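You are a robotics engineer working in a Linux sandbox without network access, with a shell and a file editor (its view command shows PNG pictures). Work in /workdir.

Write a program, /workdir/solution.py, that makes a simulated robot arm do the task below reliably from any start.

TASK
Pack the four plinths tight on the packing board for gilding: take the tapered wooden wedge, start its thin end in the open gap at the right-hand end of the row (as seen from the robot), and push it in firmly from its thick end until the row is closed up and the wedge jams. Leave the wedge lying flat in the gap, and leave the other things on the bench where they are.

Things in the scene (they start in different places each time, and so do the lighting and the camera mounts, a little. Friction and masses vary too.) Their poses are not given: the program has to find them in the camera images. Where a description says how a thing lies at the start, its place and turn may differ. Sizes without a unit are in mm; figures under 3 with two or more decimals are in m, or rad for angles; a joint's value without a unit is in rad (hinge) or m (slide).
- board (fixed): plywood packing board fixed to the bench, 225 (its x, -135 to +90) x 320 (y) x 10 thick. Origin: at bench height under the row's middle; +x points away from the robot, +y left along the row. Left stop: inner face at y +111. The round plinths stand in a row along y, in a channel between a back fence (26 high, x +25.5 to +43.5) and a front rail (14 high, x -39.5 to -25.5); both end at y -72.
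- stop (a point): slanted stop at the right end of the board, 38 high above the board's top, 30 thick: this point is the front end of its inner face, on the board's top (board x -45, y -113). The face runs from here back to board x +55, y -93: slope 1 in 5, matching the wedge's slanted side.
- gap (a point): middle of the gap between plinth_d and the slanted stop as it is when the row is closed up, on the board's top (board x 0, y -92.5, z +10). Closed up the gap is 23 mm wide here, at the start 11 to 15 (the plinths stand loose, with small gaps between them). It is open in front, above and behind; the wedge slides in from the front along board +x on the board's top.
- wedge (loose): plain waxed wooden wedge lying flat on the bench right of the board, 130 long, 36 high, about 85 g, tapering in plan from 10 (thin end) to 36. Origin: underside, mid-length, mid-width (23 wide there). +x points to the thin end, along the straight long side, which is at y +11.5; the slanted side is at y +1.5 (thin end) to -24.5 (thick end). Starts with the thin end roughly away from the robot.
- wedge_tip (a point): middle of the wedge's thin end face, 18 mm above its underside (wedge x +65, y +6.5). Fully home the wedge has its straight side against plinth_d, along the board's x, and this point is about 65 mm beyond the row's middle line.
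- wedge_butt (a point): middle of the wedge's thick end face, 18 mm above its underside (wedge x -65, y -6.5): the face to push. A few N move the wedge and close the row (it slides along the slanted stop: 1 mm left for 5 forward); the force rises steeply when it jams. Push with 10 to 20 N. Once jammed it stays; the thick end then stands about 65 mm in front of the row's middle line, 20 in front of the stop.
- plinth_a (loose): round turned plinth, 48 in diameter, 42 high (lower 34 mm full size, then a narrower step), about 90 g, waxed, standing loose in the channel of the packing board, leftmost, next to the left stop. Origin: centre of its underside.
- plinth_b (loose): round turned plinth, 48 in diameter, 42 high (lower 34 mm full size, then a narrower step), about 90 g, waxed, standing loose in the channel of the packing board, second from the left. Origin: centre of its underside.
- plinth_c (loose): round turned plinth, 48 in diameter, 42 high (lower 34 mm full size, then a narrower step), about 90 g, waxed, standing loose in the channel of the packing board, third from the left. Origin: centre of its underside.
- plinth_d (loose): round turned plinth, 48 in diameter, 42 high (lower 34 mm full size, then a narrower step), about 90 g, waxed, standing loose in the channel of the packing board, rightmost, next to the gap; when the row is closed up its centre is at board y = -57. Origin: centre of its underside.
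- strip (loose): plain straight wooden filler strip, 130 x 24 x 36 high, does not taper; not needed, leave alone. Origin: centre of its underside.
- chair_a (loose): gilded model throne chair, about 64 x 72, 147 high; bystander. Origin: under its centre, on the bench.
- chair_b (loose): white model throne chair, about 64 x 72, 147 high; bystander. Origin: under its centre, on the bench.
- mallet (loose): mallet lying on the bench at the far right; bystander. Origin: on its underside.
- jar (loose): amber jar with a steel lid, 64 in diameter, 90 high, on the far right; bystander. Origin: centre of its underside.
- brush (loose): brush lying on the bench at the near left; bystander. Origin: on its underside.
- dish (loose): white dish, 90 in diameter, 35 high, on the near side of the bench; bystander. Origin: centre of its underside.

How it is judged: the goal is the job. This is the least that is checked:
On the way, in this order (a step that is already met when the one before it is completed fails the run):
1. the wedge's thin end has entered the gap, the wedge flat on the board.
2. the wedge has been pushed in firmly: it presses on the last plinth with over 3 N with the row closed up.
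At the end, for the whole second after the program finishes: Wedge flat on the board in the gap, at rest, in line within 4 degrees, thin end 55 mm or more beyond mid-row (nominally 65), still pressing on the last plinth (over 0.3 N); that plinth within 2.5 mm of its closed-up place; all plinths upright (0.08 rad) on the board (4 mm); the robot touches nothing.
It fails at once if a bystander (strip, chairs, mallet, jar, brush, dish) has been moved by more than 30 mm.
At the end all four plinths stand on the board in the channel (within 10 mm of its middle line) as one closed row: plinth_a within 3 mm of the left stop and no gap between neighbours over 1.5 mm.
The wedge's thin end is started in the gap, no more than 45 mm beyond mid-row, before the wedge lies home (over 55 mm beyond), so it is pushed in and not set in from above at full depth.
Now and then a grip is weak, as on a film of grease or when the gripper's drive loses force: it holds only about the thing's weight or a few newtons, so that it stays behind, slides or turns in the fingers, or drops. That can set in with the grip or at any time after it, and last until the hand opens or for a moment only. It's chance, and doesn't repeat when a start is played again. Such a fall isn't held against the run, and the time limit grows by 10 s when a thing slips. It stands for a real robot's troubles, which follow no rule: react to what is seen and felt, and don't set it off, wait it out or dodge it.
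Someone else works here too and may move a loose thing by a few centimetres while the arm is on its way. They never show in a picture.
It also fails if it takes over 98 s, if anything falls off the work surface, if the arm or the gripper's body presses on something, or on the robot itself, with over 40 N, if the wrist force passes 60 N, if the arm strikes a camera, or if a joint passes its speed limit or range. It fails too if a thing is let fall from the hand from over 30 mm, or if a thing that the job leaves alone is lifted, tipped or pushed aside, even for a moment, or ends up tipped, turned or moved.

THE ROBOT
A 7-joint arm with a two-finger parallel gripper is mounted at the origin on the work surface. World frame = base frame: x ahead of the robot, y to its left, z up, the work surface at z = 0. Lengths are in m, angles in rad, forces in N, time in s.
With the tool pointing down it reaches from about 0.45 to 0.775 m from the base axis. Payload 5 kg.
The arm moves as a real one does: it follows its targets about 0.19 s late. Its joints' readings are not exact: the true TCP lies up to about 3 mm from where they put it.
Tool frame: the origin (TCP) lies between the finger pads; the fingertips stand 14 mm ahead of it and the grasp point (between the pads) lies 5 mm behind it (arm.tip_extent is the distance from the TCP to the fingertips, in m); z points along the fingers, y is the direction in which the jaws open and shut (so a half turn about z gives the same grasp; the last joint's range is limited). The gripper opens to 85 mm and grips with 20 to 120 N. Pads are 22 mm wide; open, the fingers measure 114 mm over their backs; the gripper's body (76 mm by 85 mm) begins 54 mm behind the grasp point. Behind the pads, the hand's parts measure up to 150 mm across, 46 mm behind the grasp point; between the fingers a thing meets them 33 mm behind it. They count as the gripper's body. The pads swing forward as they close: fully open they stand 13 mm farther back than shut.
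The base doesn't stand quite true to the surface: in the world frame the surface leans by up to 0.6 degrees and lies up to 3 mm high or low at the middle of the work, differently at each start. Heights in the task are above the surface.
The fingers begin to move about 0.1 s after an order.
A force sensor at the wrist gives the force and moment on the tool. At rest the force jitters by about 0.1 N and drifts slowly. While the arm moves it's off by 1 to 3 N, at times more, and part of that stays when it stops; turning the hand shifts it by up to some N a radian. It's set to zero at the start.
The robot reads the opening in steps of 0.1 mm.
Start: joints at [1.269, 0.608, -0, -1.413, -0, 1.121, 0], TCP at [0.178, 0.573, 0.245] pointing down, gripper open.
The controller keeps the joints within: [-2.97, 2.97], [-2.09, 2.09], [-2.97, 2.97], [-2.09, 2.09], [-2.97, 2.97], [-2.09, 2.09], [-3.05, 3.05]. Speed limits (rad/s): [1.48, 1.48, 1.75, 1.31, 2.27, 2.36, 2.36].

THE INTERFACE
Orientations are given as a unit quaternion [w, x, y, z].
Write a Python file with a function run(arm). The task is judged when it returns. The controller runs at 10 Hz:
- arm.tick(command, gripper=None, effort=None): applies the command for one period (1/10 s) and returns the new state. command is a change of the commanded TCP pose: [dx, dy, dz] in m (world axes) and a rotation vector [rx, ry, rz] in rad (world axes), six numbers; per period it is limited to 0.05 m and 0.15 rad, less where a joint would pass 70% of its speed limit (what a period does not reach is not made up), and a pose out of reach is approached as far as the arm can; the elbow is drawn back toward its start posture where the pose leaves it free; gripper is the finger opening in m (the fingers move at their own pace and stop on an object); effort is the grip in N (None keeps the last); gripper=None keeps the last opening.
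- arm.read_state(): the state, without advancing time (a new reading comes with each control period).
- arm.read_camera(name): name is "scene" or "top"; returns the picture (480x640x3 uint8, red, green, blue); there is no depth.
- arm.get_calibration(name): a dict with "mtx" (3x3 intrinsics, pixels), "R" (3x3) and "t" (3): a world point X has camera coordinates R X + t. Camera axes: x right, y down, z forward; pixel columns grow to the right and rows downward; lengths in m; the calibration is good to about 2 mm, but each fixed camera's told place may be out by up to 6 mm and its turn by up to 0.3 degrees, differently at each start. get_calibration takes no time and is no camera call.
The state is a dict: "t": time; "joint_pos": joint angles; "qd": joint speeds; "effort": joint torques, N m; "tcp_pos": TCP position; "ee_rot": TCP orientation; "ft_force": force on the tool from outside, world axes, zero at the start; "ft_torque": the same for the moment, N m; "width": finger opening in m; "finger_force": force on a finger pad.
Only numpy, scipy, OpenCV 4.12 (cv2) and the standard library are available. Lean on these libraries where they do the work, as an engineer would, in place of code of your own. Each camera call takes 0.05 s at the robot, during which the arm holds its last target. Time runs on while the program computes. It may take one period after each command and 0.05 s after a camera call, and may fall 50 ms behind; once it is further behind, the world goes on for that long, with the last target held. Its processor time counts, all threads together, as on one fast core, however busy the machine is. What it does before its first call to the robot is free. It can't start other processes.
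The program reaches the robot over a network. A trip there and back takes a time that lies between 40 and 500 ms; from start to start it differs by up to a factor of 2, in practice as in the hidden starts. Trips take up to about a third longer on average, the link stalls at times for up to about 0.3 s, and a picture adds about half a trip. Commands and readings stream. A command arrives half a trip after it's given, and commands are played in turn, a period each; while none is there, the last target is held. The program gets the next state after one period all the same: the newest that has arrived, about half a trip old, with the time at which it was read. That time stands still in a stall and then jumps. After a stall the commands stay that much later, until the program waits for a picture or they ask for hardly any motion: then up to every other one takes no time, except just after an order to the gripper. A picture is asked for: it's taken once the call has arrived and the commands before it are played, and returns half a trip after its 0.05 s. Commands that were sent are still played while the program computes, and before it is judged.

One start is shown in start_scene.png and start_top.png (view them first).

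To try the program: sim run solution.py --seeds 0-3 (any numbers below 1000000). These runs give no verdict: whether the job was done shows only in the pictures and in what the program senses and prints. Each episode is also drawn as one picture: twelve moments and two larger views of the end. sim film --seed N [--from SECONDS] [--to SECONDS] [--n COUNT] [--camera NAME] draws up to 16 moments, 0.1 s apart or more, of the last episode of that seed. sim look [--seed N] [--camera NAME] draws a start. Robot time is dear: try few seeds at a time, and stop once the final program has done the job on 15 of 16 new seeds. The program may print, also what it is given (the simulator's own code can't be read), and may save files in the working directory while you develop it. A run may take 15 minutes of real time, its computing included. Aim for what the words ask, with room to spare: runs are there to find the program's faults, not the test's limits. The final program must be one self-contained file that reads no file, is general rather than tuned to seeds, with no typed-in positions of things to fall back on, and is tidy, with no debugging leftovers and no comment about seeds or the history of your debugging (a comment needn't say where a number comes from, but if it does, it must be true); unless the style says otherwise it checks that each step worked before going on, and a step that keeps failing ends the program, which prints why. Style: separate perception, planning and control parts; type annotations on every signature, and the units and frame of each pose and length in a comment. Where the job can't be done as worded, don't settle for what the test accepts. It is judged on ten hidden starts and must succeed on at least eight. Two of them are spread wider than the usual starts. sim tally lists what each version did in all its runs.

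View /workdir/start_scene.png

View /workdir/start_top.png

```bash
cd /workdir; ls -la; sim --help; sim run --help; sim look --help; sim film --help; nproc; python3 -V
```

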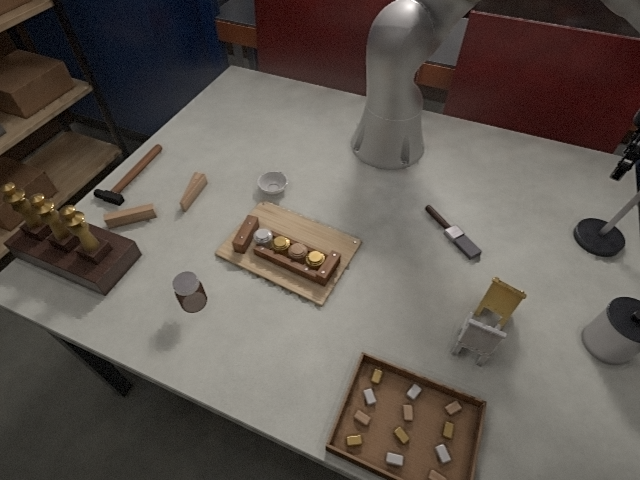

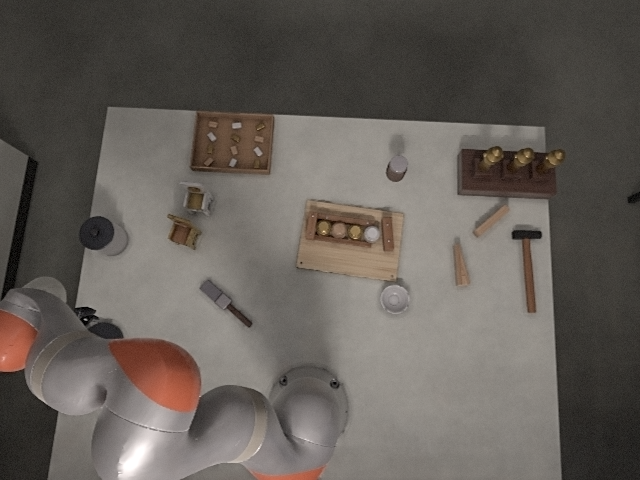

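```text
total 820
drwxr-xr-x  3 agent agent   4096 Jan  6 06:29 .
drwxr-xr-x 23 root  root    4096 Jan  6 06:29 ..
drwxr-xr-x  2 agent agent   4096 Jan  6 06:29 pics
-rw-r--r--  1 agent agent 418646 Jan  1  1970 start_scene.png
-rw-r--r--  1 agent agent 402432 Jan  1  1970 start_top.png
usage: sim [-h] {run,look,film,tally} ...

positional arguments:
  {run,look,film,tally}

options:
  -h, --help            show this help message and exit
usage: sim run [-h] [--seeds SEEDS] [--film] program

positional arguments:
  program

options:
  -h, --help     show this help message and exit
  --seeds SEEDS
  --film
usage: sim look [-h] [--seed SEED] [--camera CAMERA]

options:
  -h, --help       show this help message and exit
  --seed SEED
  --camera CAMERA
usage: sim film [-h] [--seed SEED] [--from START] [--to STOP] [--n N]
                [--camera CAMERA]

options:
  -h, --help       show this help message and exit
  --seed SEED
  --from START
  --to STOP
  --n N
  --camera CAMERA
4
Python 3.13.15
```

```bash
cd /workdir; mkdir -p data; cat > grab.py <<'E'
import numpy as np, pickle, time, os
def run(arm):
    s=arm.read_state(); print(s, arm.tip_extent, [a for a in dir(arm) if not a.startswith('_')])
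    d={'state':s}
    for n in ('scene','top'):
        d[n]=[arm.read_camera(n) for _ in range(2)]
        d[n+'_cal']=arm.get_calibration(n); print(d[n+'_cal'], arm.read_state()['t'])
    k=len(os.listdir('/workdir/data'))
    pickle.dump(d,open(f'/workdir/data/s{k}.pkl','wb'))
E
sim run grab.py --seeds 0-1; ls data pics; sim look --seed 2; sim tally
```

```text
seed 0: ran (3.46 s)
  peaks (forces smoothed over 0.04 s; joint_speed as a share of its limit): {'wrist_N': 0.03, 'joint_speed': 0.0}
  printed:
    {'t': 0.0, 'joint_pos': array([ 1.26898874e+00,  6.07794007e-01,  2.15103197e-05, -1.41319534e+00,
            1.86404127e-08,  1.12057033e+00,  2.11725730e-05]), 'qd': array([-0.00294711, -0.0012082 , -0.00235192, -0.00034422,  0.0010807 ,
            0.00371021,  0.00036596]), 'effort': array([-1.24434959e-01, -5.82650865e+01, -5.34572362e-01,  2.38570167e+01,
           -6.46594569e-01,  1.26292436e-02,  6.88460662e-03]), 'tcp_pos': array([0.17833618, 0.57288306, 0.24532637]), 'ee_rot': array([-1.47276454e-05,  8.05372565e-01,  5.92768953e-01,  9.63390795e-06]), 'ft_force': array([0., 0., 0.]), 'ft_torque': array([-0.00409821, -0.00265087, -0.00616436]), 'finger_force': 0.0, 'width': 0.08536500000000001} 0.014 ['IKError', 'get_calibration', 'read_camera', 'read_state', 'tick', 'tip_extent']
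    {'mtx': array([[413.31194412,   0.        , 317.94058738],
           [  0.        , 413.31194412, 238.41125544],
           [  0.        ,   0.        ,   1.        ]]), 'R': array([[-0.44420754,  0.89583793,  0.01241217],
           [ 0.71451561,  0.36258767, -0.59832902],
           [-0.54050633, -0.25691358, -0.80115437]]), 't': array([ 0.2473916 , -0.31839345,  1.37373172])} 0.9
    {'mtx': array([[476.48798312,   0.        , 324.86964851],
           [  0.        , 476.48798312, 236.35239079],
           [  0.        ,   0.        ,   1.        ]]), 'R': array([[-0.02084861, -0.99975223, -0.00779822],
           [-0.9768005 ,  0.02203153, -0.21301501],
           [ 0.21313404,  0.00317624, -0.97701781]]), 't': array([-0.03642326,  0.50908947,  1.43624344])} 2.0083
seed 1: ran (2.99 s)
  peaks (forces smoothed over 0.04 s; joint_speed as a share of its limit): {'wrist_N': 0.02, 'joint_speed': 0.0}
  printed:
    {'t': 0.0, 'joint_pos': array([ 1.26900220e+00,  6.07806410e-01,  2.50621516e-06, -1.41320889e+00,
            3.78505998e-06,  1.12060622e+00, -5.73173794e-06]), 'qd': array([-2.31694321e-03, -9.60059061e-05,  3.00698883e-03,  2.34930003e-03,
            1.77204574e-03,  2.50758453e-03,  1.16333356e-03]), 'effort': array([-4.66130053e-01, -5.79659912e+01, -6.90000392e-01,  2.39826381e+01,
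           -6.57452668e-01, -7.36781275e-03,  6.76213266e-03]), 'tcp_pos': array([0.17833235, 0.57286551, 0.24531405]), 'ee_rot': array([ 6.60662754e-06,  8.05365711e-01,  5.92778265e-01, -1.30578111e-05]), 'ft_force': array([0., 0., 0.]), 'ft_torque': array([ 0.00608305, -0.01391773,  0.0041177 ]), 'finger_force': 0.0, 'width': 0.08536500000000001} 0.014 ['IKError', 'get_calibration', 'read_camera', 'read_state', 'tick', 'tip_extent']
    {'mtx': array([[413.31194412,   0.        , 317.94058738],
           [  0.        , 413.31194412, 238.41125544],
           [  0.        ,   0.        ,   1.        ]]), 'R': array([[-0.40355444,  0.91491034,  0.00910463],
           [ 0.7204938 ,  0.32390185, -0.61316904],
           [-0.5639437 , -0.24088726, -0.78989925]]), 't': array([ 0.22070419, -0.33294449,  1.34892126])} 0.6917
    {'mtx': array([[476.48798312,   0.        , 324.86964851],
           [  0.        , 476.48798312, 236.35239079],
           [  0.        ,   0.        ,   1.        ]]), 'R': array([[-0.03512475, -0.99934411, -0.00880895],
           [-0.97687807,  0.03619248, -0.21071151],
           [ 0.21089212,  0.00120408, -0.9775086 ]]), 't': array([-0.01233891,  0.50509131,  1.45883558])} 1.55
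2 run
data:
s0.pkl
s1.pkl

pics:
picture: /workdir/pics/look_1.png
version 1, grab.py: 2 runs, on seeds 0-1; peak wrist force 0 N, highest fall 0 mm, largest shift of a thing to be left alone 0 mm
The program as it stands hasn't run.
```

```bash
cd /workdir; for s in 3 4 5 6 7 8 9; do sim look --seed $s --camera top; done; ls pics; python3 -c "
import cv2,pickle,numpy as np
for k in (1,2): print(cv2.imread(f'pics/look_{k}.png').shape)
ims=[]
for k in (0,1):
    d=pickle.load(open(f'data/s{k}.pkl','rb'))
    a=d['top'][0][170:330,280:560]; b=d['scene'][0][150:310,90:370]
    print((d['top'][0].astype(float)-d['top'][1]).std())
    cv2.imwrite(f'z{k}.png',cv2.resize(np.vstack([a,b]),None,fx=4,fy=4,interpolation=cv2.INTER_CUBIC)[...,::-1])
"
```

View /workdir/z0.png

View /workdir/z1.png

View /workdir/pics/look_1.png

```text
picture: /workdir/pics/look_2.png
picture: /workdir/pics/look_3.png
picture: /workdir/pics/look_4.png
picture: /workdir/pics/look_5.png
picture: /workdir/pics/look_6.png
picture: /workdir/pics/look_7.png
picture: /workdir/pics/look_8.png
look_1.png
look_2.png
look_3.png
look_4.png
look_5.png
look_6.png
look_7.png
look_8.png
(480, 640, 3)
(480, 640, 3)
3.2980757888172514
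3.291553359015234
```

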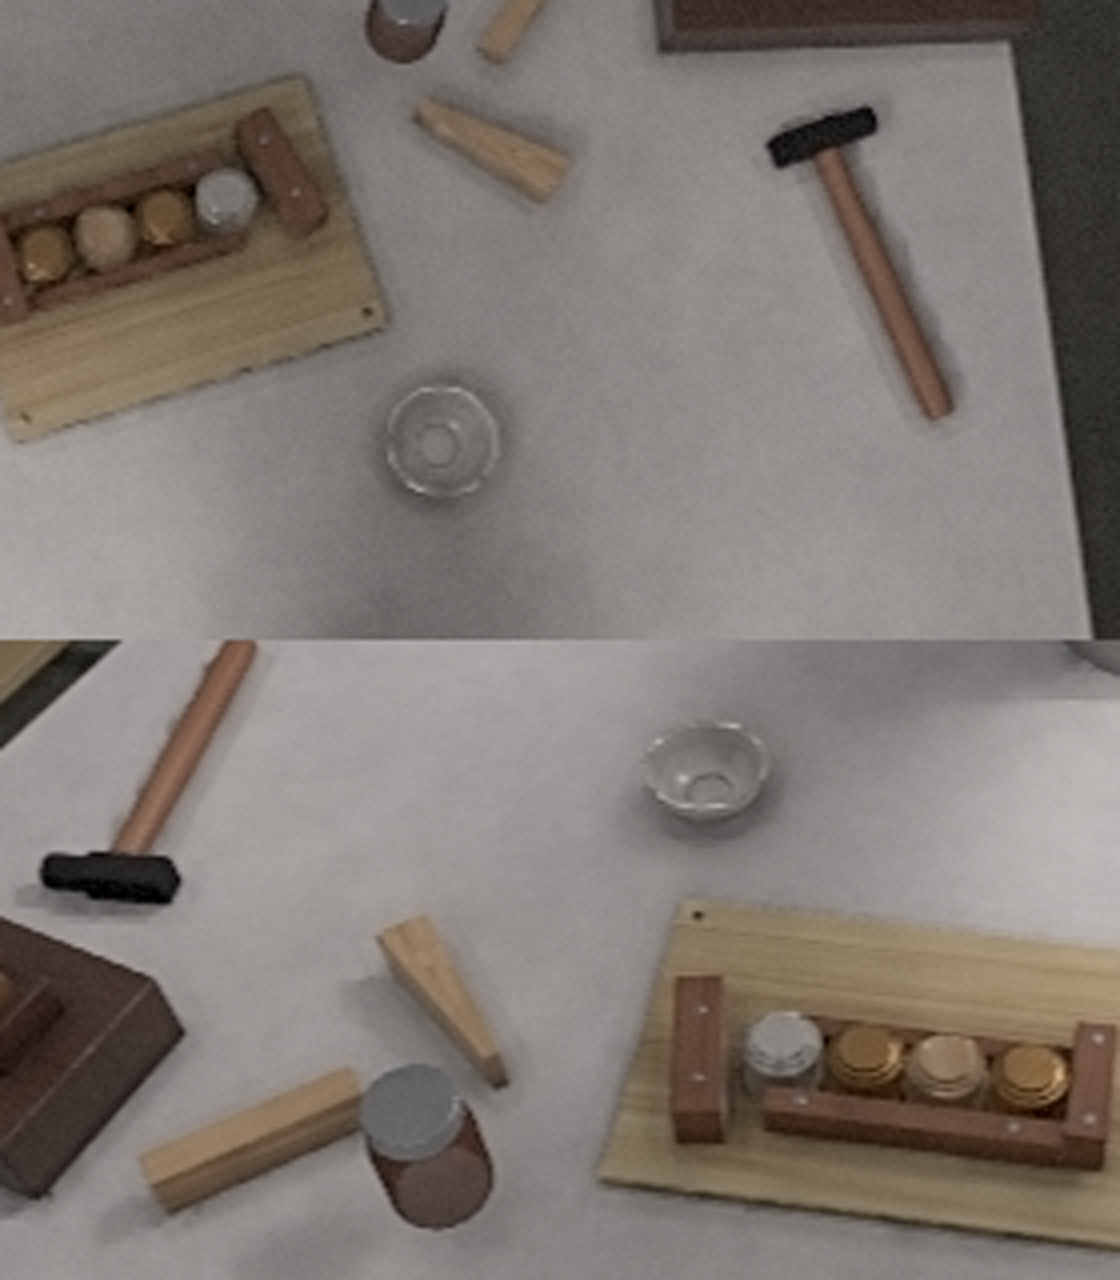

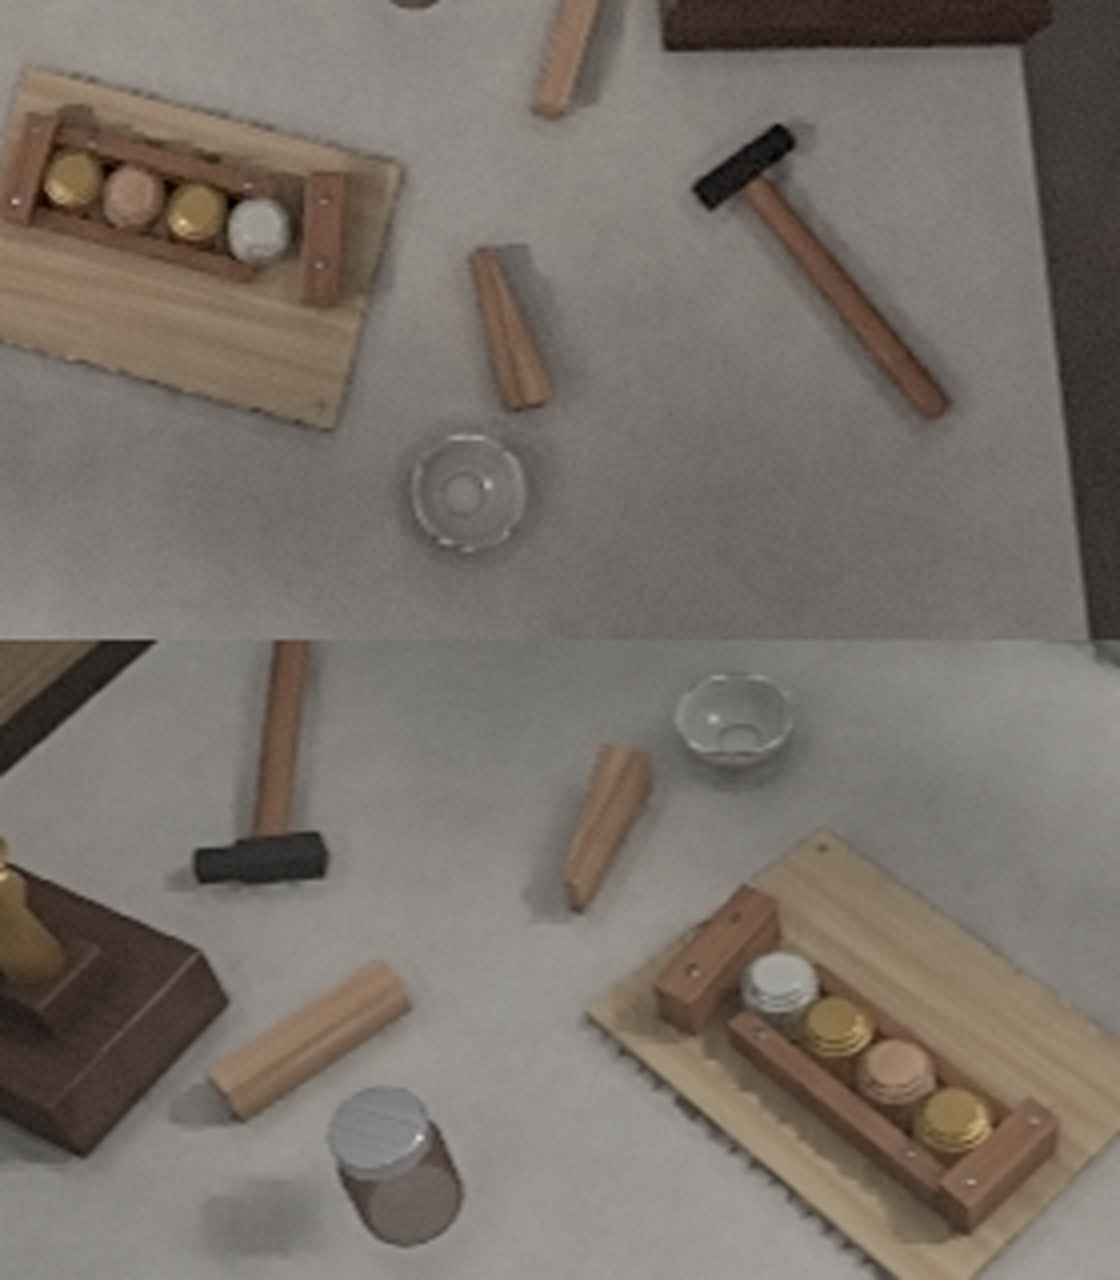

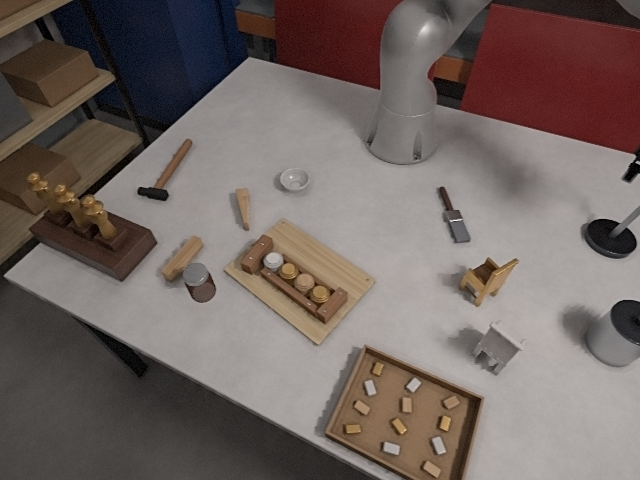

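```bash
cd /workdir; for s in 10 11 12 13 14; do sim look --seed $s --camera top; done >/dev/null;  python3 -c "
import cv2,numpy as np
ims=[cv2.resize(cv2.imread(f'pics/look_{k}.png')[110:370,250:590],None,fx=1.5,fy=1.5,interpolation=cv2.INTER_CUBIC) for k in range(2,14)]
cv2.imwrite('z.png',np.vstack([np.hstack(ims[i:i+3]) for i in range(0,12,3)]))
"
```

View /workdir/z.png

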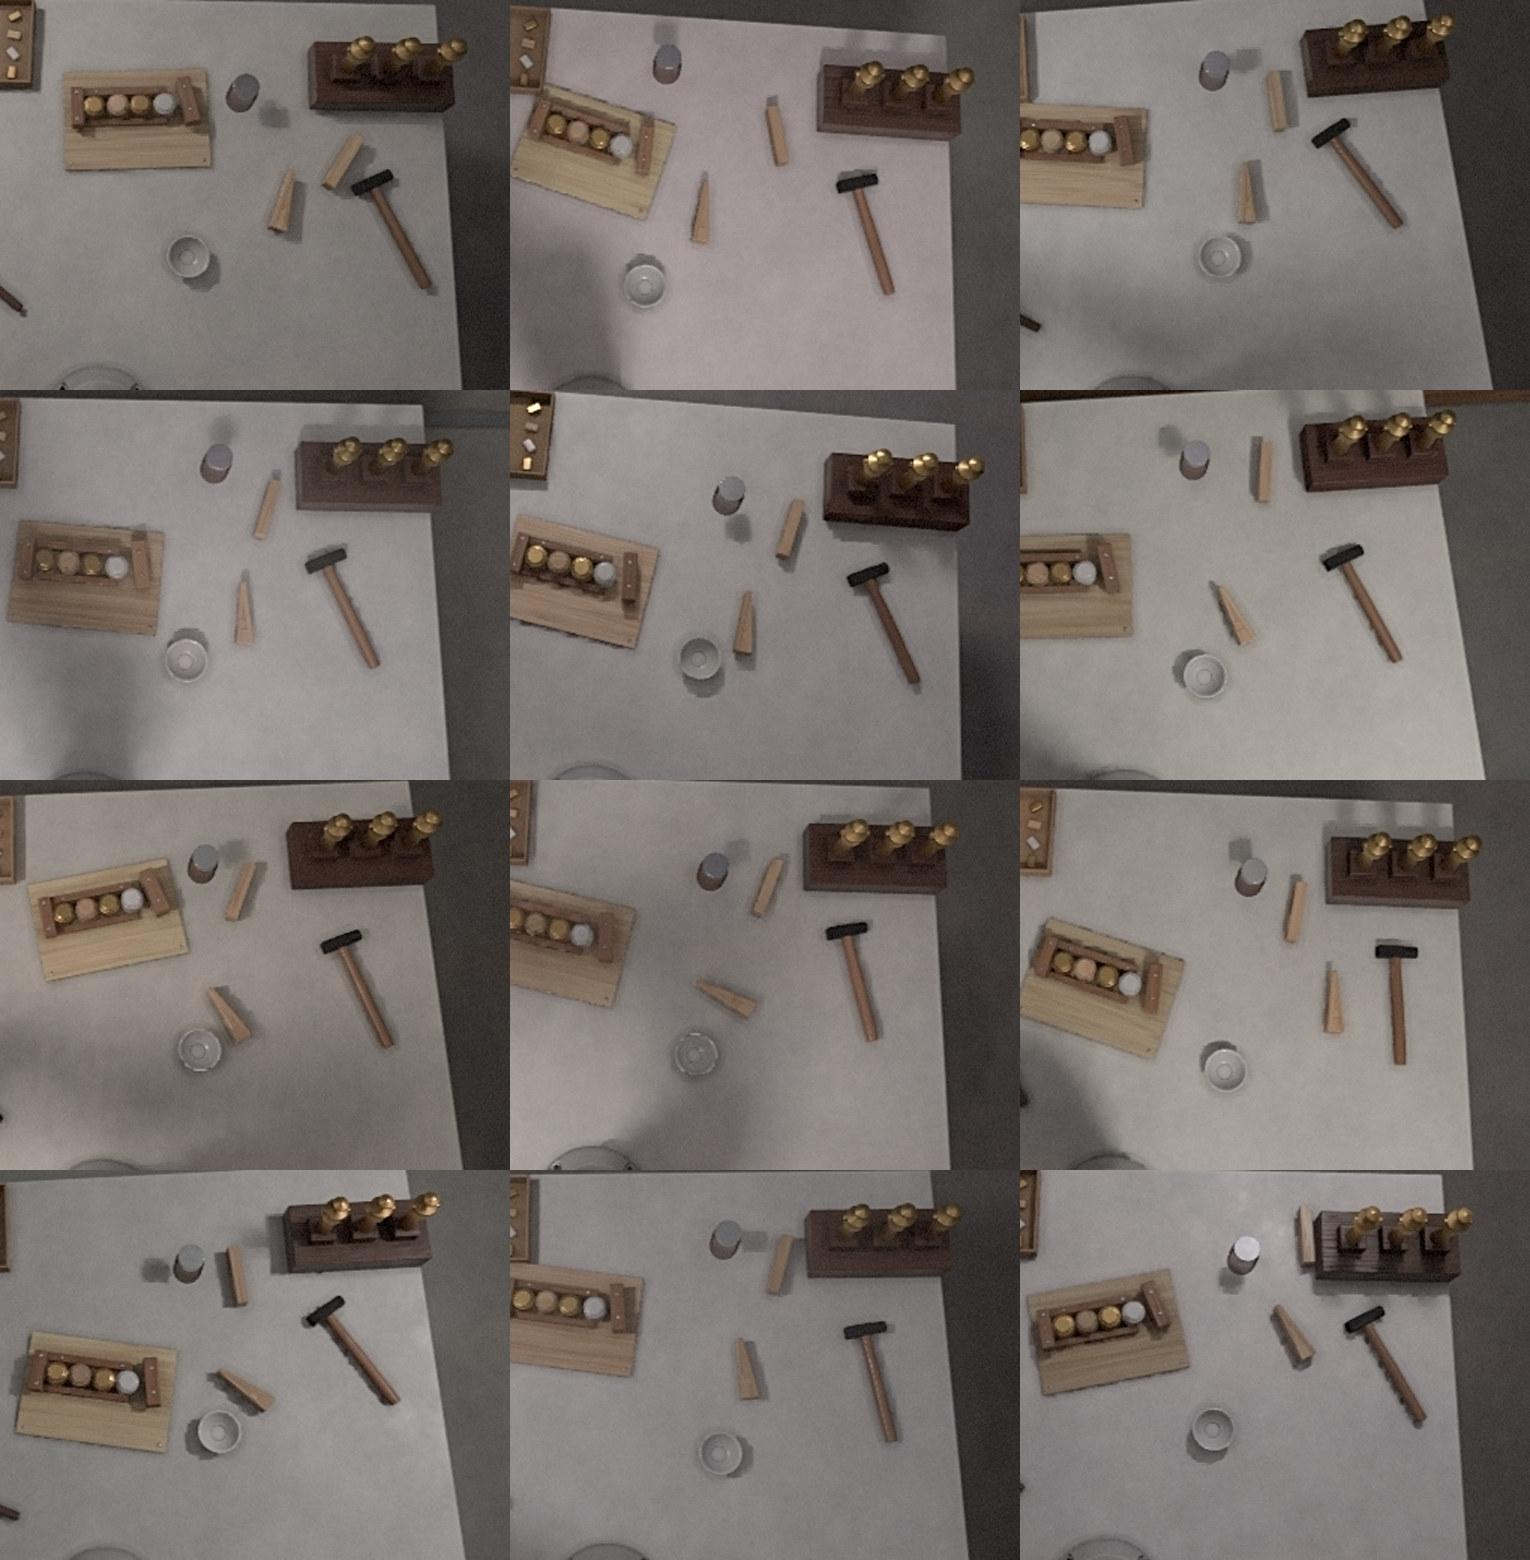

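```bash
cd /workdir; cat > grab.py <<'E'
import pickle, os
def run(arm):
    d={}
    for n in ('scene','top'):
        d[n]=[arm.read_camera(n)]
        d[n+'_cal']=arm.get_calibration(n)
    k=len(os.listdir('/workdir/data'))
    pickle.dump(d,open(f'/workdir/data/s{k}.pkl','wb'))
E
for s in 3 6 7 9 10 12 14; do sim run grab.py --seeds $s | head -1; done; ls data
cat > t1.py <<'E'
import cv2,pickle,numpy as np
rows=[]
for k in range(9):
    d=pickle.load(open(f'data/s{k}.pkl','rb'))
    r=[]
    for n in ('top','scene'):
        c=d[n+'_cal']; im=d[n][0].astype(np.float32)
        if k==0: print(n,-c['R'].T@c['t'])
        xs=np.arange(0.95,0.25,-0.002); ys=np.arange(0.3,-0.7,-0.002)
        X,Y=np.meshgrid(xs,ys,indexing='ij'); P=np.stack([X,Y,0*X+0.01],-1)@c['R'].T+c['t']; P=P@c['mtx'].T
        o=cv2.remap(im,(P[...,0]/P[...,2]).astype('f4'),(P[...,1]/P[...,2]).astype('f4'),cv2.INTER_CUBIC)
        l=np.log(np.maximum(o,0)+5); l-=np.median(l.reshape(-1,3),0)
        r.append(np.dstack([(l[...,0]-l[...,2])*300+30]*3))
        if n=='top': r.append(np.dstack([(l[...,0]-l[...,1])*600+30]*3))
    rows.append(np.hstack(r))
cv2.imwrite('z.png',np.vstack(rows[:5]).clip(0,255))
E
python3 t1.py
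```

View /workdir/z.png

```text
seed 3: ran (2.01 s)
seed 6: ran (2.45 s)
seed 7: ran (2.28 s)
seed 9: ran (2.02 s)
seed 10: ran (2.32 s)
seed 12: ran (2.22 s)
seed 14: ran (2.04 s)
s0.pkl
s1.pkl
s2.pkl
s3.pkl
s4.pkl
s5.pkl
s6.pkl
s7.pkl
s8.pkl
top [ 0.18532229 -0.03236788  1.53234419]
scene [1.08966624 0.23085474 0.85935121]
[ WARN:0@0.356] global loadsave.cpp:1063 imwrite_ Unsupported depth image for selected encoder is fallbacked to CV_8U.
```

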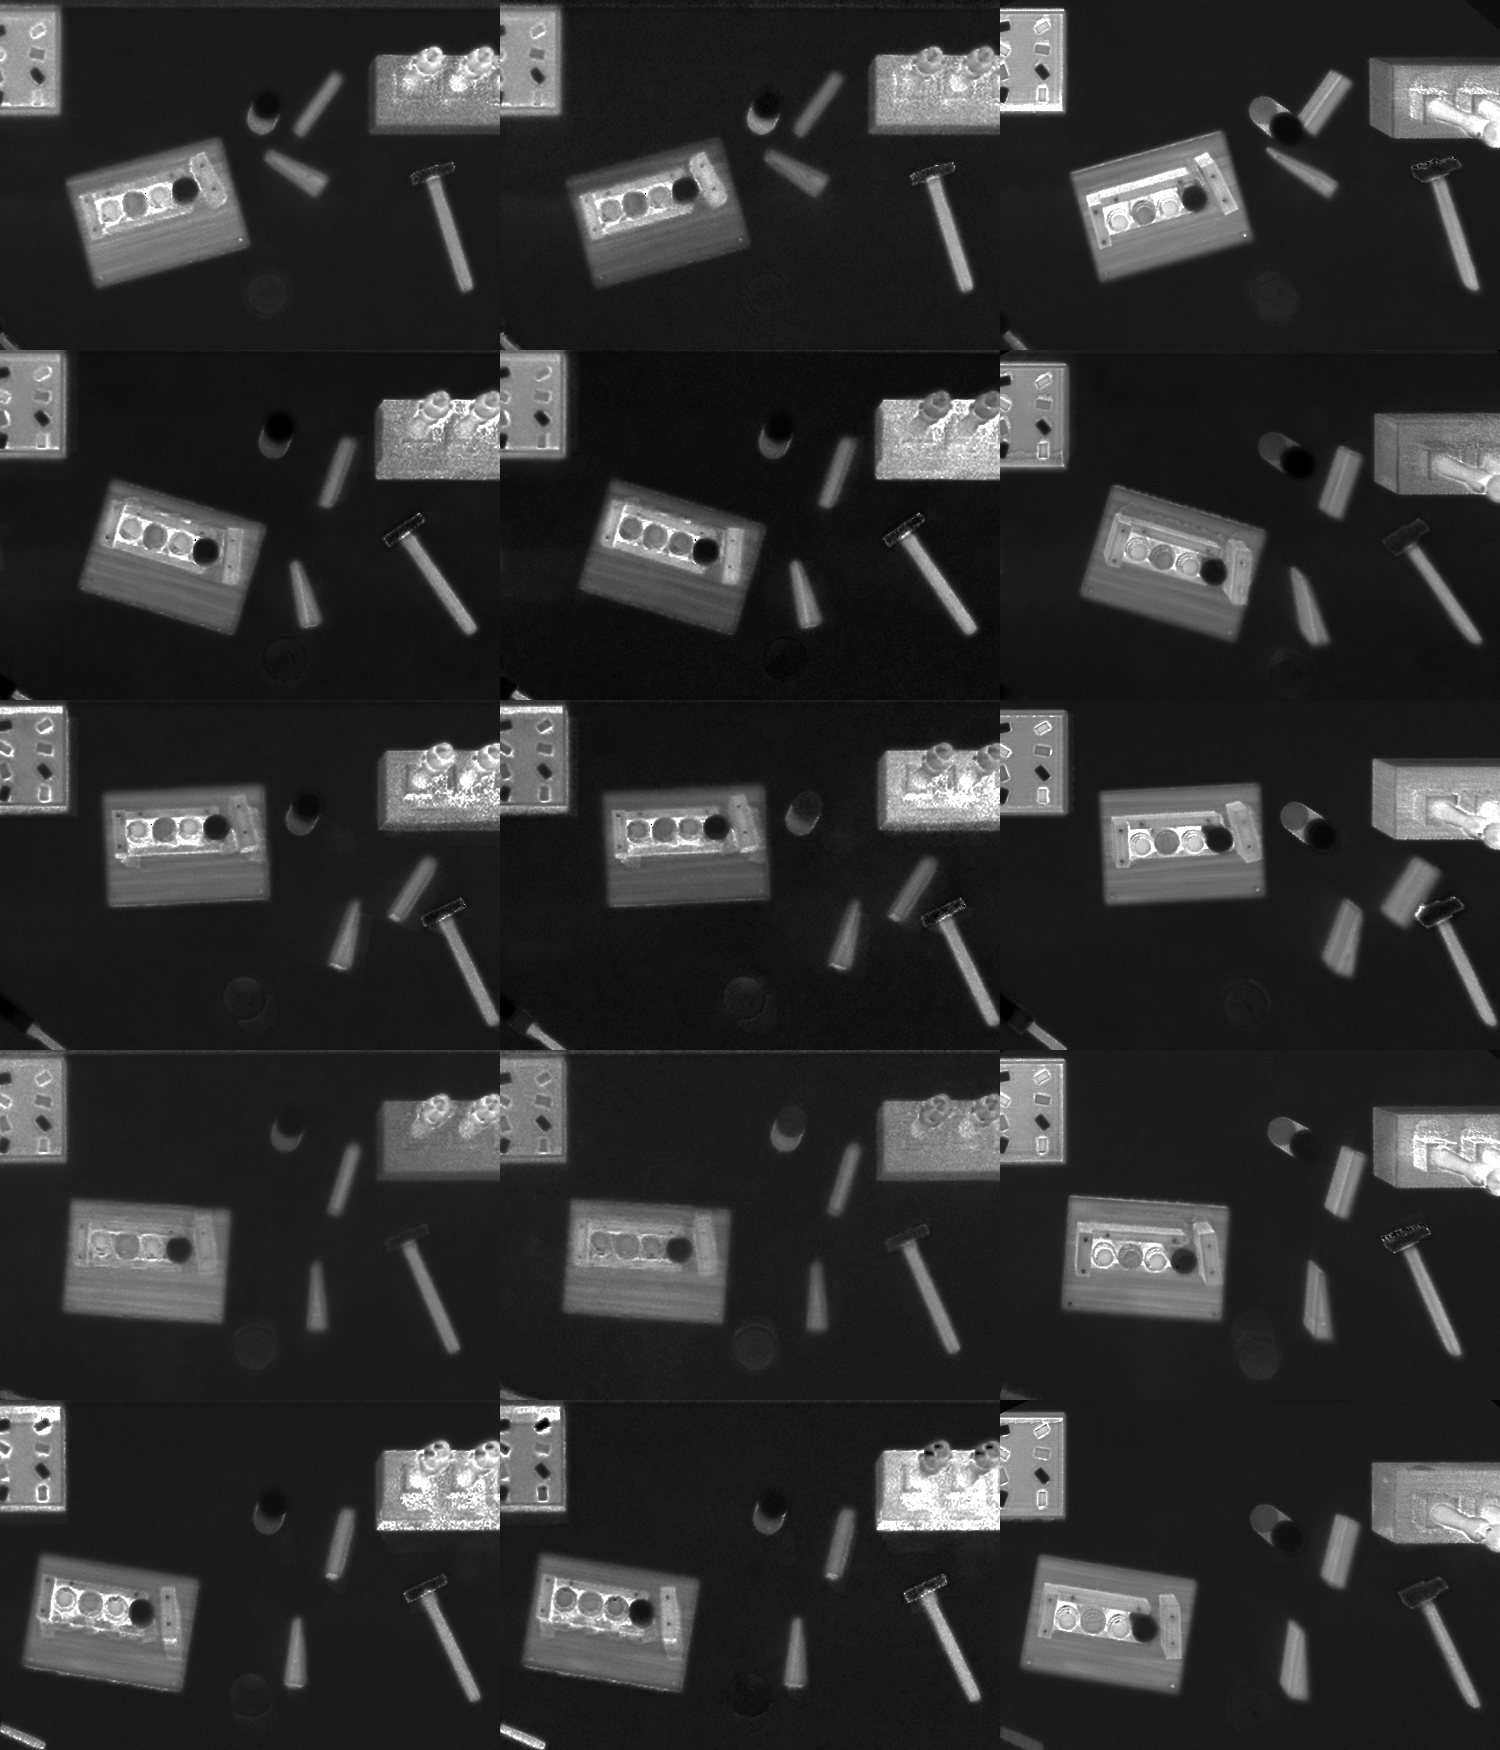

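```bash
cd /workdir; cat > per.py <<'E'
import cv2, numpy as np
from scipy.optimize import least_squares
from scipy.special import ndtr
def prism(o,z0,z1): return np.array([[x,y,z] for z in (z0,z1) for x,y in o])
BOARD=prism([(-.135,-.16),(.09,-.16),(.09,.16),(-.135,.16)],0,.01)
WO=[(-.065,-.0245),(.065,.0015),(.065,.0115),(-.065,.0115)]
WEDGE=prism(WO,0,.036)
STRIP=prism([(-.065,-.012),(.065,-.012),(.065,.012),(-.065,.012)],0,.036)
def place(P,p,z=0):
    c,s=np.cos(p[2]),np.sin(p[2]); return P@np.array([[c,s,0],[-s,c,0],[0,0,1]])+[p[0],p[1],z]
class Cam:
    def __init__(s,c): s.K=c['mtx'];s.R=c['R'];s.t=c['t']
    def proj(s,X):
        q=(X@s.R.T+s.t)@s.K.T; return q[...,:2]/q[...,2:]
    def back(s,uv,z):
        o=-s.R.T@s.t; r=np.c_[uv,np.ones(len(uv))]@np.linalg.inv(s.K).T@s.R
        return o+r*((z-o[2])/r[:,2:])
def wood(im,cam,mode):
    g=np.stack(np.meshgrid(np.linspace(.3,.8,30),np.linspace(-.5,.3,40),[0]),-1).reshape(-1,3)
    uv=cam.proj(g).round().astype(int); f=im.astype('f4')
    l=np.log(f[...,0]+5)-np.log(f[...,2]+5); 
    k=np.median(l[uv[:,1],uv[:,0]])
    if mode==0: return l-k
    return (f[...,0]-f[...,2]*np.exp(k))/np.median(f[uv[:,1],uv[:,0],0])
def sd(pts,uv):
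    h=pts[cv2.convexHull(pts.astype('f4'),returnPoints=False)[:,0]]
    e=np.roll(h,-1,0)-h; n=np.c_[e[:,1],-e[:,0]]; n/=np.linalg.norm(n,axis=1)[:,None]
    return (uv@n.T-(h*n).sum(1)).max(1)
def fit(w,cam,P,p,band=4):
    for it in range(2):
        q=cam.proj(place(P,p)); lo=np.floor(q.min(0)-band).astype(int); hi=np.ceil(q.max(0)+band).astype(int)
        uv=np.mgrid[lo[0]:hi[0],lo[1]:hi[1]].reshape(2,-1).T; d=sd(q,uv); m=abs(d)<band; uv=uv[m]; v=w[uv[:,1],uv[:,0]]
        a=np.median(v[d[m]<-2]); 
        r=least_squares(lambda x:x[3]*ndtr((x[4]-sd(cam.proj(place(P,x)),uv))/x[5])-v/a,[*p,1,0,1.2],x_scale=[.003,.003,.03,1,1,1],loss='soft_l1',f_scale=.15)
        p=r.x[:3]
    return r.x,np.sqrt(np.mean(r.fun**2)),a
def blobs(w,cam):
    cs,_=cv2.findContours((w>.17).astype('u1'),cv2.RETR_EXTERNAL,cv2.CHAIN_APPROX_NONE)
    for c in cs:
        if len(c)>40:
            g=cam.back(c[:,0],.015)[:,:2]; (ctr,(a,b),ang)=cv2.minAreaRect(g.astype('f4')); ang=np.radians(ang)
            if a<b: a,b,ang=b,a,ang+np.pi/2
            yield np.array(ctr),a,b,ang
if __name__=='__main__':
  import pickle; np.set_printoptions(precision=2,suppress=True,linewidth=200)
  for mode in (0,1):
   for k in range(9):
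    d=pickle.load(open(f'data/s{k}.pkl','rb')); W=None; out=[]
    for n in ('top','scene'):
        cam=Cam(d[n+'_cal']); w0=wood(d[n][0],cam,0); w=wood(d[n][0],cam,mode); B=list(blobs(w0,cam))
        c,a,b,ang=min(B,key=lambda b:abs(b[1]-.32)+abs(b[2]-.225)); yaw=(ang)%np.pi-np.pi/2
        bx=fit(w,cam,BOARD,[*(c+.0225*np.array([np.cos(yaw),np.sin(yaw)])),yaw])
        if W is None:
            c=[fit(w,cam,WEDGE,[*b[0],b[3]+f]) for b in B if .11<b[1]<.17 and b[2]<.07 and b[0][1]<0 for f in (0,np.pi)]
            c.sort(key=lambda r:r[1]); W=c[0]; rs=[round(r[1],3) for r in c]
        else: W=fit(w,cam,WEDGE,W[0][:3])
        out.append((bx[0],W[0]))
    S=[1000,1000,57.3,1,1,1]
    print(k,out[0][0]*S,((out[1][0]-out[0][0])*S)[:3],'|',out[0][1]*S,((out[1][1]-out[0][1]-out[1][0]+out[0][0])*S)[:3],np.array(rs))
E
python3 per.py
```

```text
0 [547.59  -8.39  15.35   1.07  -0.19   1.79] [10.82 -8.18  0.23] | [ 606.08 -286.88   53.47    1.06    0.09    1.86] [134.96 -41.04  94.7 ] [0.07 0.16 0.16 0.26]
1 [558.68 -50.33 -16.85   1.04   0.33   1.79] [-14.47  -3.01   0.21] | [ 462.3  -303.05    9.3     1.07    0.11    1.93] [-0.03 -0.37 -0.19] [0.09 0.16 0.17 0.2 ]
2 [682.18 -69.96   3.08   1.04   0.15   1.77] [ 1.43  6.76 -0.04] | [ 479.45 -392.7   340.09    1.1     0.15    2.34] [ 3.77  3.1  -0.18] [0.12 0.17 0.19 0.19]
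3 [550.95   5.6   -4.15   1.09  -0.21   1.92] [4.64 2.47 0.17] | [ 455.89 -330.59  355.41    1.13   -0.33    1.99] [-2.34  0.77  0.  ] [0.07 0.15 0.17 0.28]
4 [526.65  75.91  -9.26   1.02   0.45   1.64] [-4.58  4.22 -0.11] | [ 442.87 -289.01   -8.09    1.05    0.08    1.84] [ 1.25  0.77 -0.27] [0.08 0.18 0.19 0.22]
5 [667.14 -28.61   9.52   1.06   0.12   1.81] [-7.07  3.91  0.13] | [ 419.69 -280.29   24.33    1.02    0.77    1.84] [-0.57 -0.83  0.64] [0.12 0.17 0.18 0.18]
6 [578.92 100.93 -12.23   1.07   0.09   1.93] [1.89 4.57 0.07] | [ 441.85 -270.24   57.15    1.05    0.21    1.84] [0.08 0.45 0.03] [0.08 0.16 0.17 0.2 ]
7 [472.1   -9.11 -11.06   1.05   0.27   1.84] [ 3.62 -1.99 -0.21] | [ 435.37 -315.29   45.47    1.06    0.16    1.47] [-2.29 -2.01  1.6 ] [0.14 0.21 0.23 0.31]
8 [580.08  19.82  12.66   1.04   0.09   1.59] [ 3.27 -0.38 -0.2 ] | [ 562.36 -385.62   24.81    1.04    0.1     1.71] [0.23 0.2  0.66] [0.1  0.28 0.35 0.35]
0 [546.55  -7.63  15.49   1.09  -0.23   1.92] [ 9.57 -8.79  0.12] | [ 605.89 -287.64   53.55    1.13   -0.3     2.16] [-0.4   0.56  0.22] [0.06 0.15 0.16 0.25]
1 [559.84 -49.54 -16.78   1.07   0.08   2.01] [-16.12  -3.3    0.17] | [ 463.09 -302.82    9.64    1.11   -0.11    2.18] [ 0.37 -1.   -0.08] [0.07 0.15 0.15 0.2 ]
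2 [683.06 -68.6    3.04   1.08  -0.07   2.04] [ 0.19  5.81 -0.03] | [ 481.82 -392.02  340.06    1.16   -0.22    2.52] [ 1.84  3.42 -0.17] [0.07 0.14 0.15 0.26]
3 [551.34   4.11  -4.31   1.1   -0.11   2.03] [2.91 2.67 0.32] | [ 455.18 -330.78  355.66    1.16   -0.54    2.15] [-2.4  -1.03 -0.18] [0.05 0.15 0.15 0.27]
4 [528.31  76.04  -9.35   1.07   0.04   1.99] [-6.35  3.96 -0.  ] | [ 446.13 -289.3    -8.      1.11   -0.2     2.13] [-0.69  0.13 -0.32] [0.06 0.15 0.15 0.21]
5 [667.08 -27.29   9.57   1.1   -0.19   2.09] [-8.53  3.06  0.15] | [ 419.76 -280.19   25.5     1.13   -0.03    2.35] [ 0.49 -0.13 -0.09] [0.07 0.15 0.16 0.22]
6 [578.59 101.44 -12.28   1.1   -0.05   2.16] [0.75 4.37 0.16] | [ 441.58 -271.14   57.49    1.13   -0.26    2.16] [-1.32 -0.25 -0.15] [0.06 0.15 0.15 0.22]
7 [472.35 -10.92 -11.13   1.09  -0.11   2.05] [ 2.37 -2.13 -0.09] | [ 436.31 -318.95   45.29    1.11   -0.29    1.94] [-2.59  0.59  1.12] [0.06 0.14 0.15 0.23]
8 [581.38  18.74  12.65   1.08  -0.13   1.95] [ 1.89 -0.4  -0.19] | [ 564.64 -387.46   24.94    1.19   -0.59    2.32] [-1.67 -0.43  0.32] [0.07 0.14 0.22 0.24]
```

```bash
cd /workdir; mkdir -p log; sed '/^if __name__/,$d' per.py > exp.py; cat >> exp.py <<'E'
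import pickle,os
from scipy.spatial.transform import Rotation as Rot
def tool(yaw,tilt): return Rot.from_euler('ZY',[yaw,tilt])*Rot.from_euler('x',np.pi)
def run(arm):
    L=[];I=[]; st={'s':arm.read_state()}; s=st['s']; st['p']=s['tcp_pos'].copy(); st['r']=Rot.from_quat(np.roll(s['ee_rot'],-1)); st['tag']=''
    cal={n:arm.get_calibration(n) for n in ('top','scene')}
    def tick(p=None,r=None,**k):
        p=st['p'] if p is None else p; r=st['r'] if r is None else r
        st['s']=arm.tick([*(p-st['p']),*(r*st['r'].inv()).as_rotvec()],**k); st['p']=np.array(p);st['r']=r
        L.append(dict(st['s'],cmd=st['p'],tag=st['tag'])); return st['s']
    def wait(n,**k):
        for _ in range(n): tick(**k)
    def move(p,r,T,polar=False):
        p0,r0=st['p'],st['r']; n=int(T*10); dv=(r*r0.inv()).as_rotvec()
        for i in range(1,n+1):
            u=.5-.5*np.cos(np.pi*i/n); q=p0+(p-p0)*u
            if polar:
                a=np.log(complex(*p0[:2]))*(1-u)+np.log(complex(*p[:2]))*u; q[:2]=np.exp(a).real,np.exp(a).imag
            tick(q,Rot.from_rotvec(dv*u)*r0)
    def creep(d,v,F,mx):
        f0=st['s']['ft_force']; d=np.array(d)/np.linalg.norm(d)
        for i in range(int(mx/v*10)):
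            s=tick(st['p']+d*v/10)
            if -(s['ft_force']-f0)@d>F: break
    def snap(tag):
        im={n:arm.read_camera(n) for n in cal}; I.append((tag,im,arm.read_state())); return im
    try:
        im=snap('start'); res=[];W=None
        for n in cal:
            cam=Cam(cal[n]); w0=wood(im[n],cam,0); w=wood(im[n],cam,1); B=list(blobs(w0,cam))
            c,a,b,ang=min(B,key=lambda b:abs(b[1]-.32)+abs(b[2]-.225)); yaw=(ang)%np.pi-np.pi/2
            bx=fit(w,cam,BOARD,[*(c+.0225*np.array([np.cos(yaw),np.sin(yaw)])),yaw])[0][:3]; res.append(bx)
            if W is None: W=min([fit(w,cam,WEDGE,[*b[0],b[3]+f]) for b in B if .11<b[1]<.17 and b[2]<.07 and b[0][1]<0 for f in (0,np.pi)],key=lambda r:r[1])[0][:3]
        Bd=np.mean(res,0); W=W+Bd-res[0]; W[2]=(W[2]+np.pi)%(2*np.pi)-np.pi; print(Bd,W)
        tilt=.3; g=np.array([-.014,-.0012,.027]); P=place(g,W); R=tool(W[2]+.1,tilt)
        st['tag']='go'; tick(gripper=.052); move(np.r_[P[:2],.245],R,4,True); move(P+[0,0,.06],R,1.5); wait(8); snap('hover')
        st['tag']='down'; move(P,R,1.5); wait(8); snap('around')
        st['tag']='grip'; wait(15,gripper=.020,effort=30)
        st['tag']='lift'; move(P+[0,0,.02],R,1); wait(8); snap('lifted'); move(P+[0,0,.06],R,1)
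        R=tool(Bd[2]+.1,tilt)
        def at(s,dy,z): return place(g+[s-.065,-.1055+s/5+dy,z],Bd)
        st['tag']='carry'; move(at(-.035,.01,.06),R,3); move(at(-.035,.01,.02),R,1);wait(8); snap('staged')
        st['tag']='lower'; creep([0,0,-1],.004,3,.02); wait(10); move(st['s']['tcp_pos']+[0,0,.002],R,.4); wait(10)
        st['tag']='side'; ey=np.array([-np.sin(Bd[2]),np.cos(Bd[2]),0]); ex=np.array([ey[1],-ey[0],0])
        creep(-ey,.004,3,.02); wait(10); snap('side'); move(st['s']['tcp_pos']+ey*.002,R,.4); wait(8)
        st['tag']='slide'; creep(ex+ey*.2,.015,6,.038); wait(8); snap('started')
        st['tag']='release'; move(st['p']-[0,0,.001],R,.3); wait(12,gripper=.05); P=st['p'].copy()
        move(P+[0,0,.05],R,1); wait(6); snap('released')
        Q=P-ex*.085-ey*.005; tick(gripper=0); move(Q+[0,0,.05],R,1.5); move(Q,R,1.2); wait(8); snap('behind')
        st['tag']='push'; creep(ex+ey*.2,.015,8,.062); wait(8); creep(ex+ey*.2,.003,8,.04); wait(12); snap('pushed')
        st['tag']='back'; move(st['p']-ex*.012,R,.8); move(st['p']+[0,0,.1],R,1.2); wait(5); snap('above')
        move(np.array([.42,.3,.245]),tool(.6,0),2.5); wait(5); snap('end')
    finally:
        pickle.dump((cal,L,I),open(f'/workdir/log/e{len(os.listdir("/workdir/log"))}.pkl','wb'))
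E
sim run exp.py --seeds 7
```

```text
seed 7: ran (73.2 s, 0.21 s of it while the program computed)
  peaks (forces smoothed over 0.04 s; joint_speed as a share of its limit): {'wrist_N': 32.11, 'joint_speed': 0.41}
  printed:
    [ 0.52513059  0.07803165 -0.16370667] [ 0.44297465 -0.28732632 -0.13894085]
seed 7 drawn, picture: /workdir/pics/film_10_7.png
1 run
```

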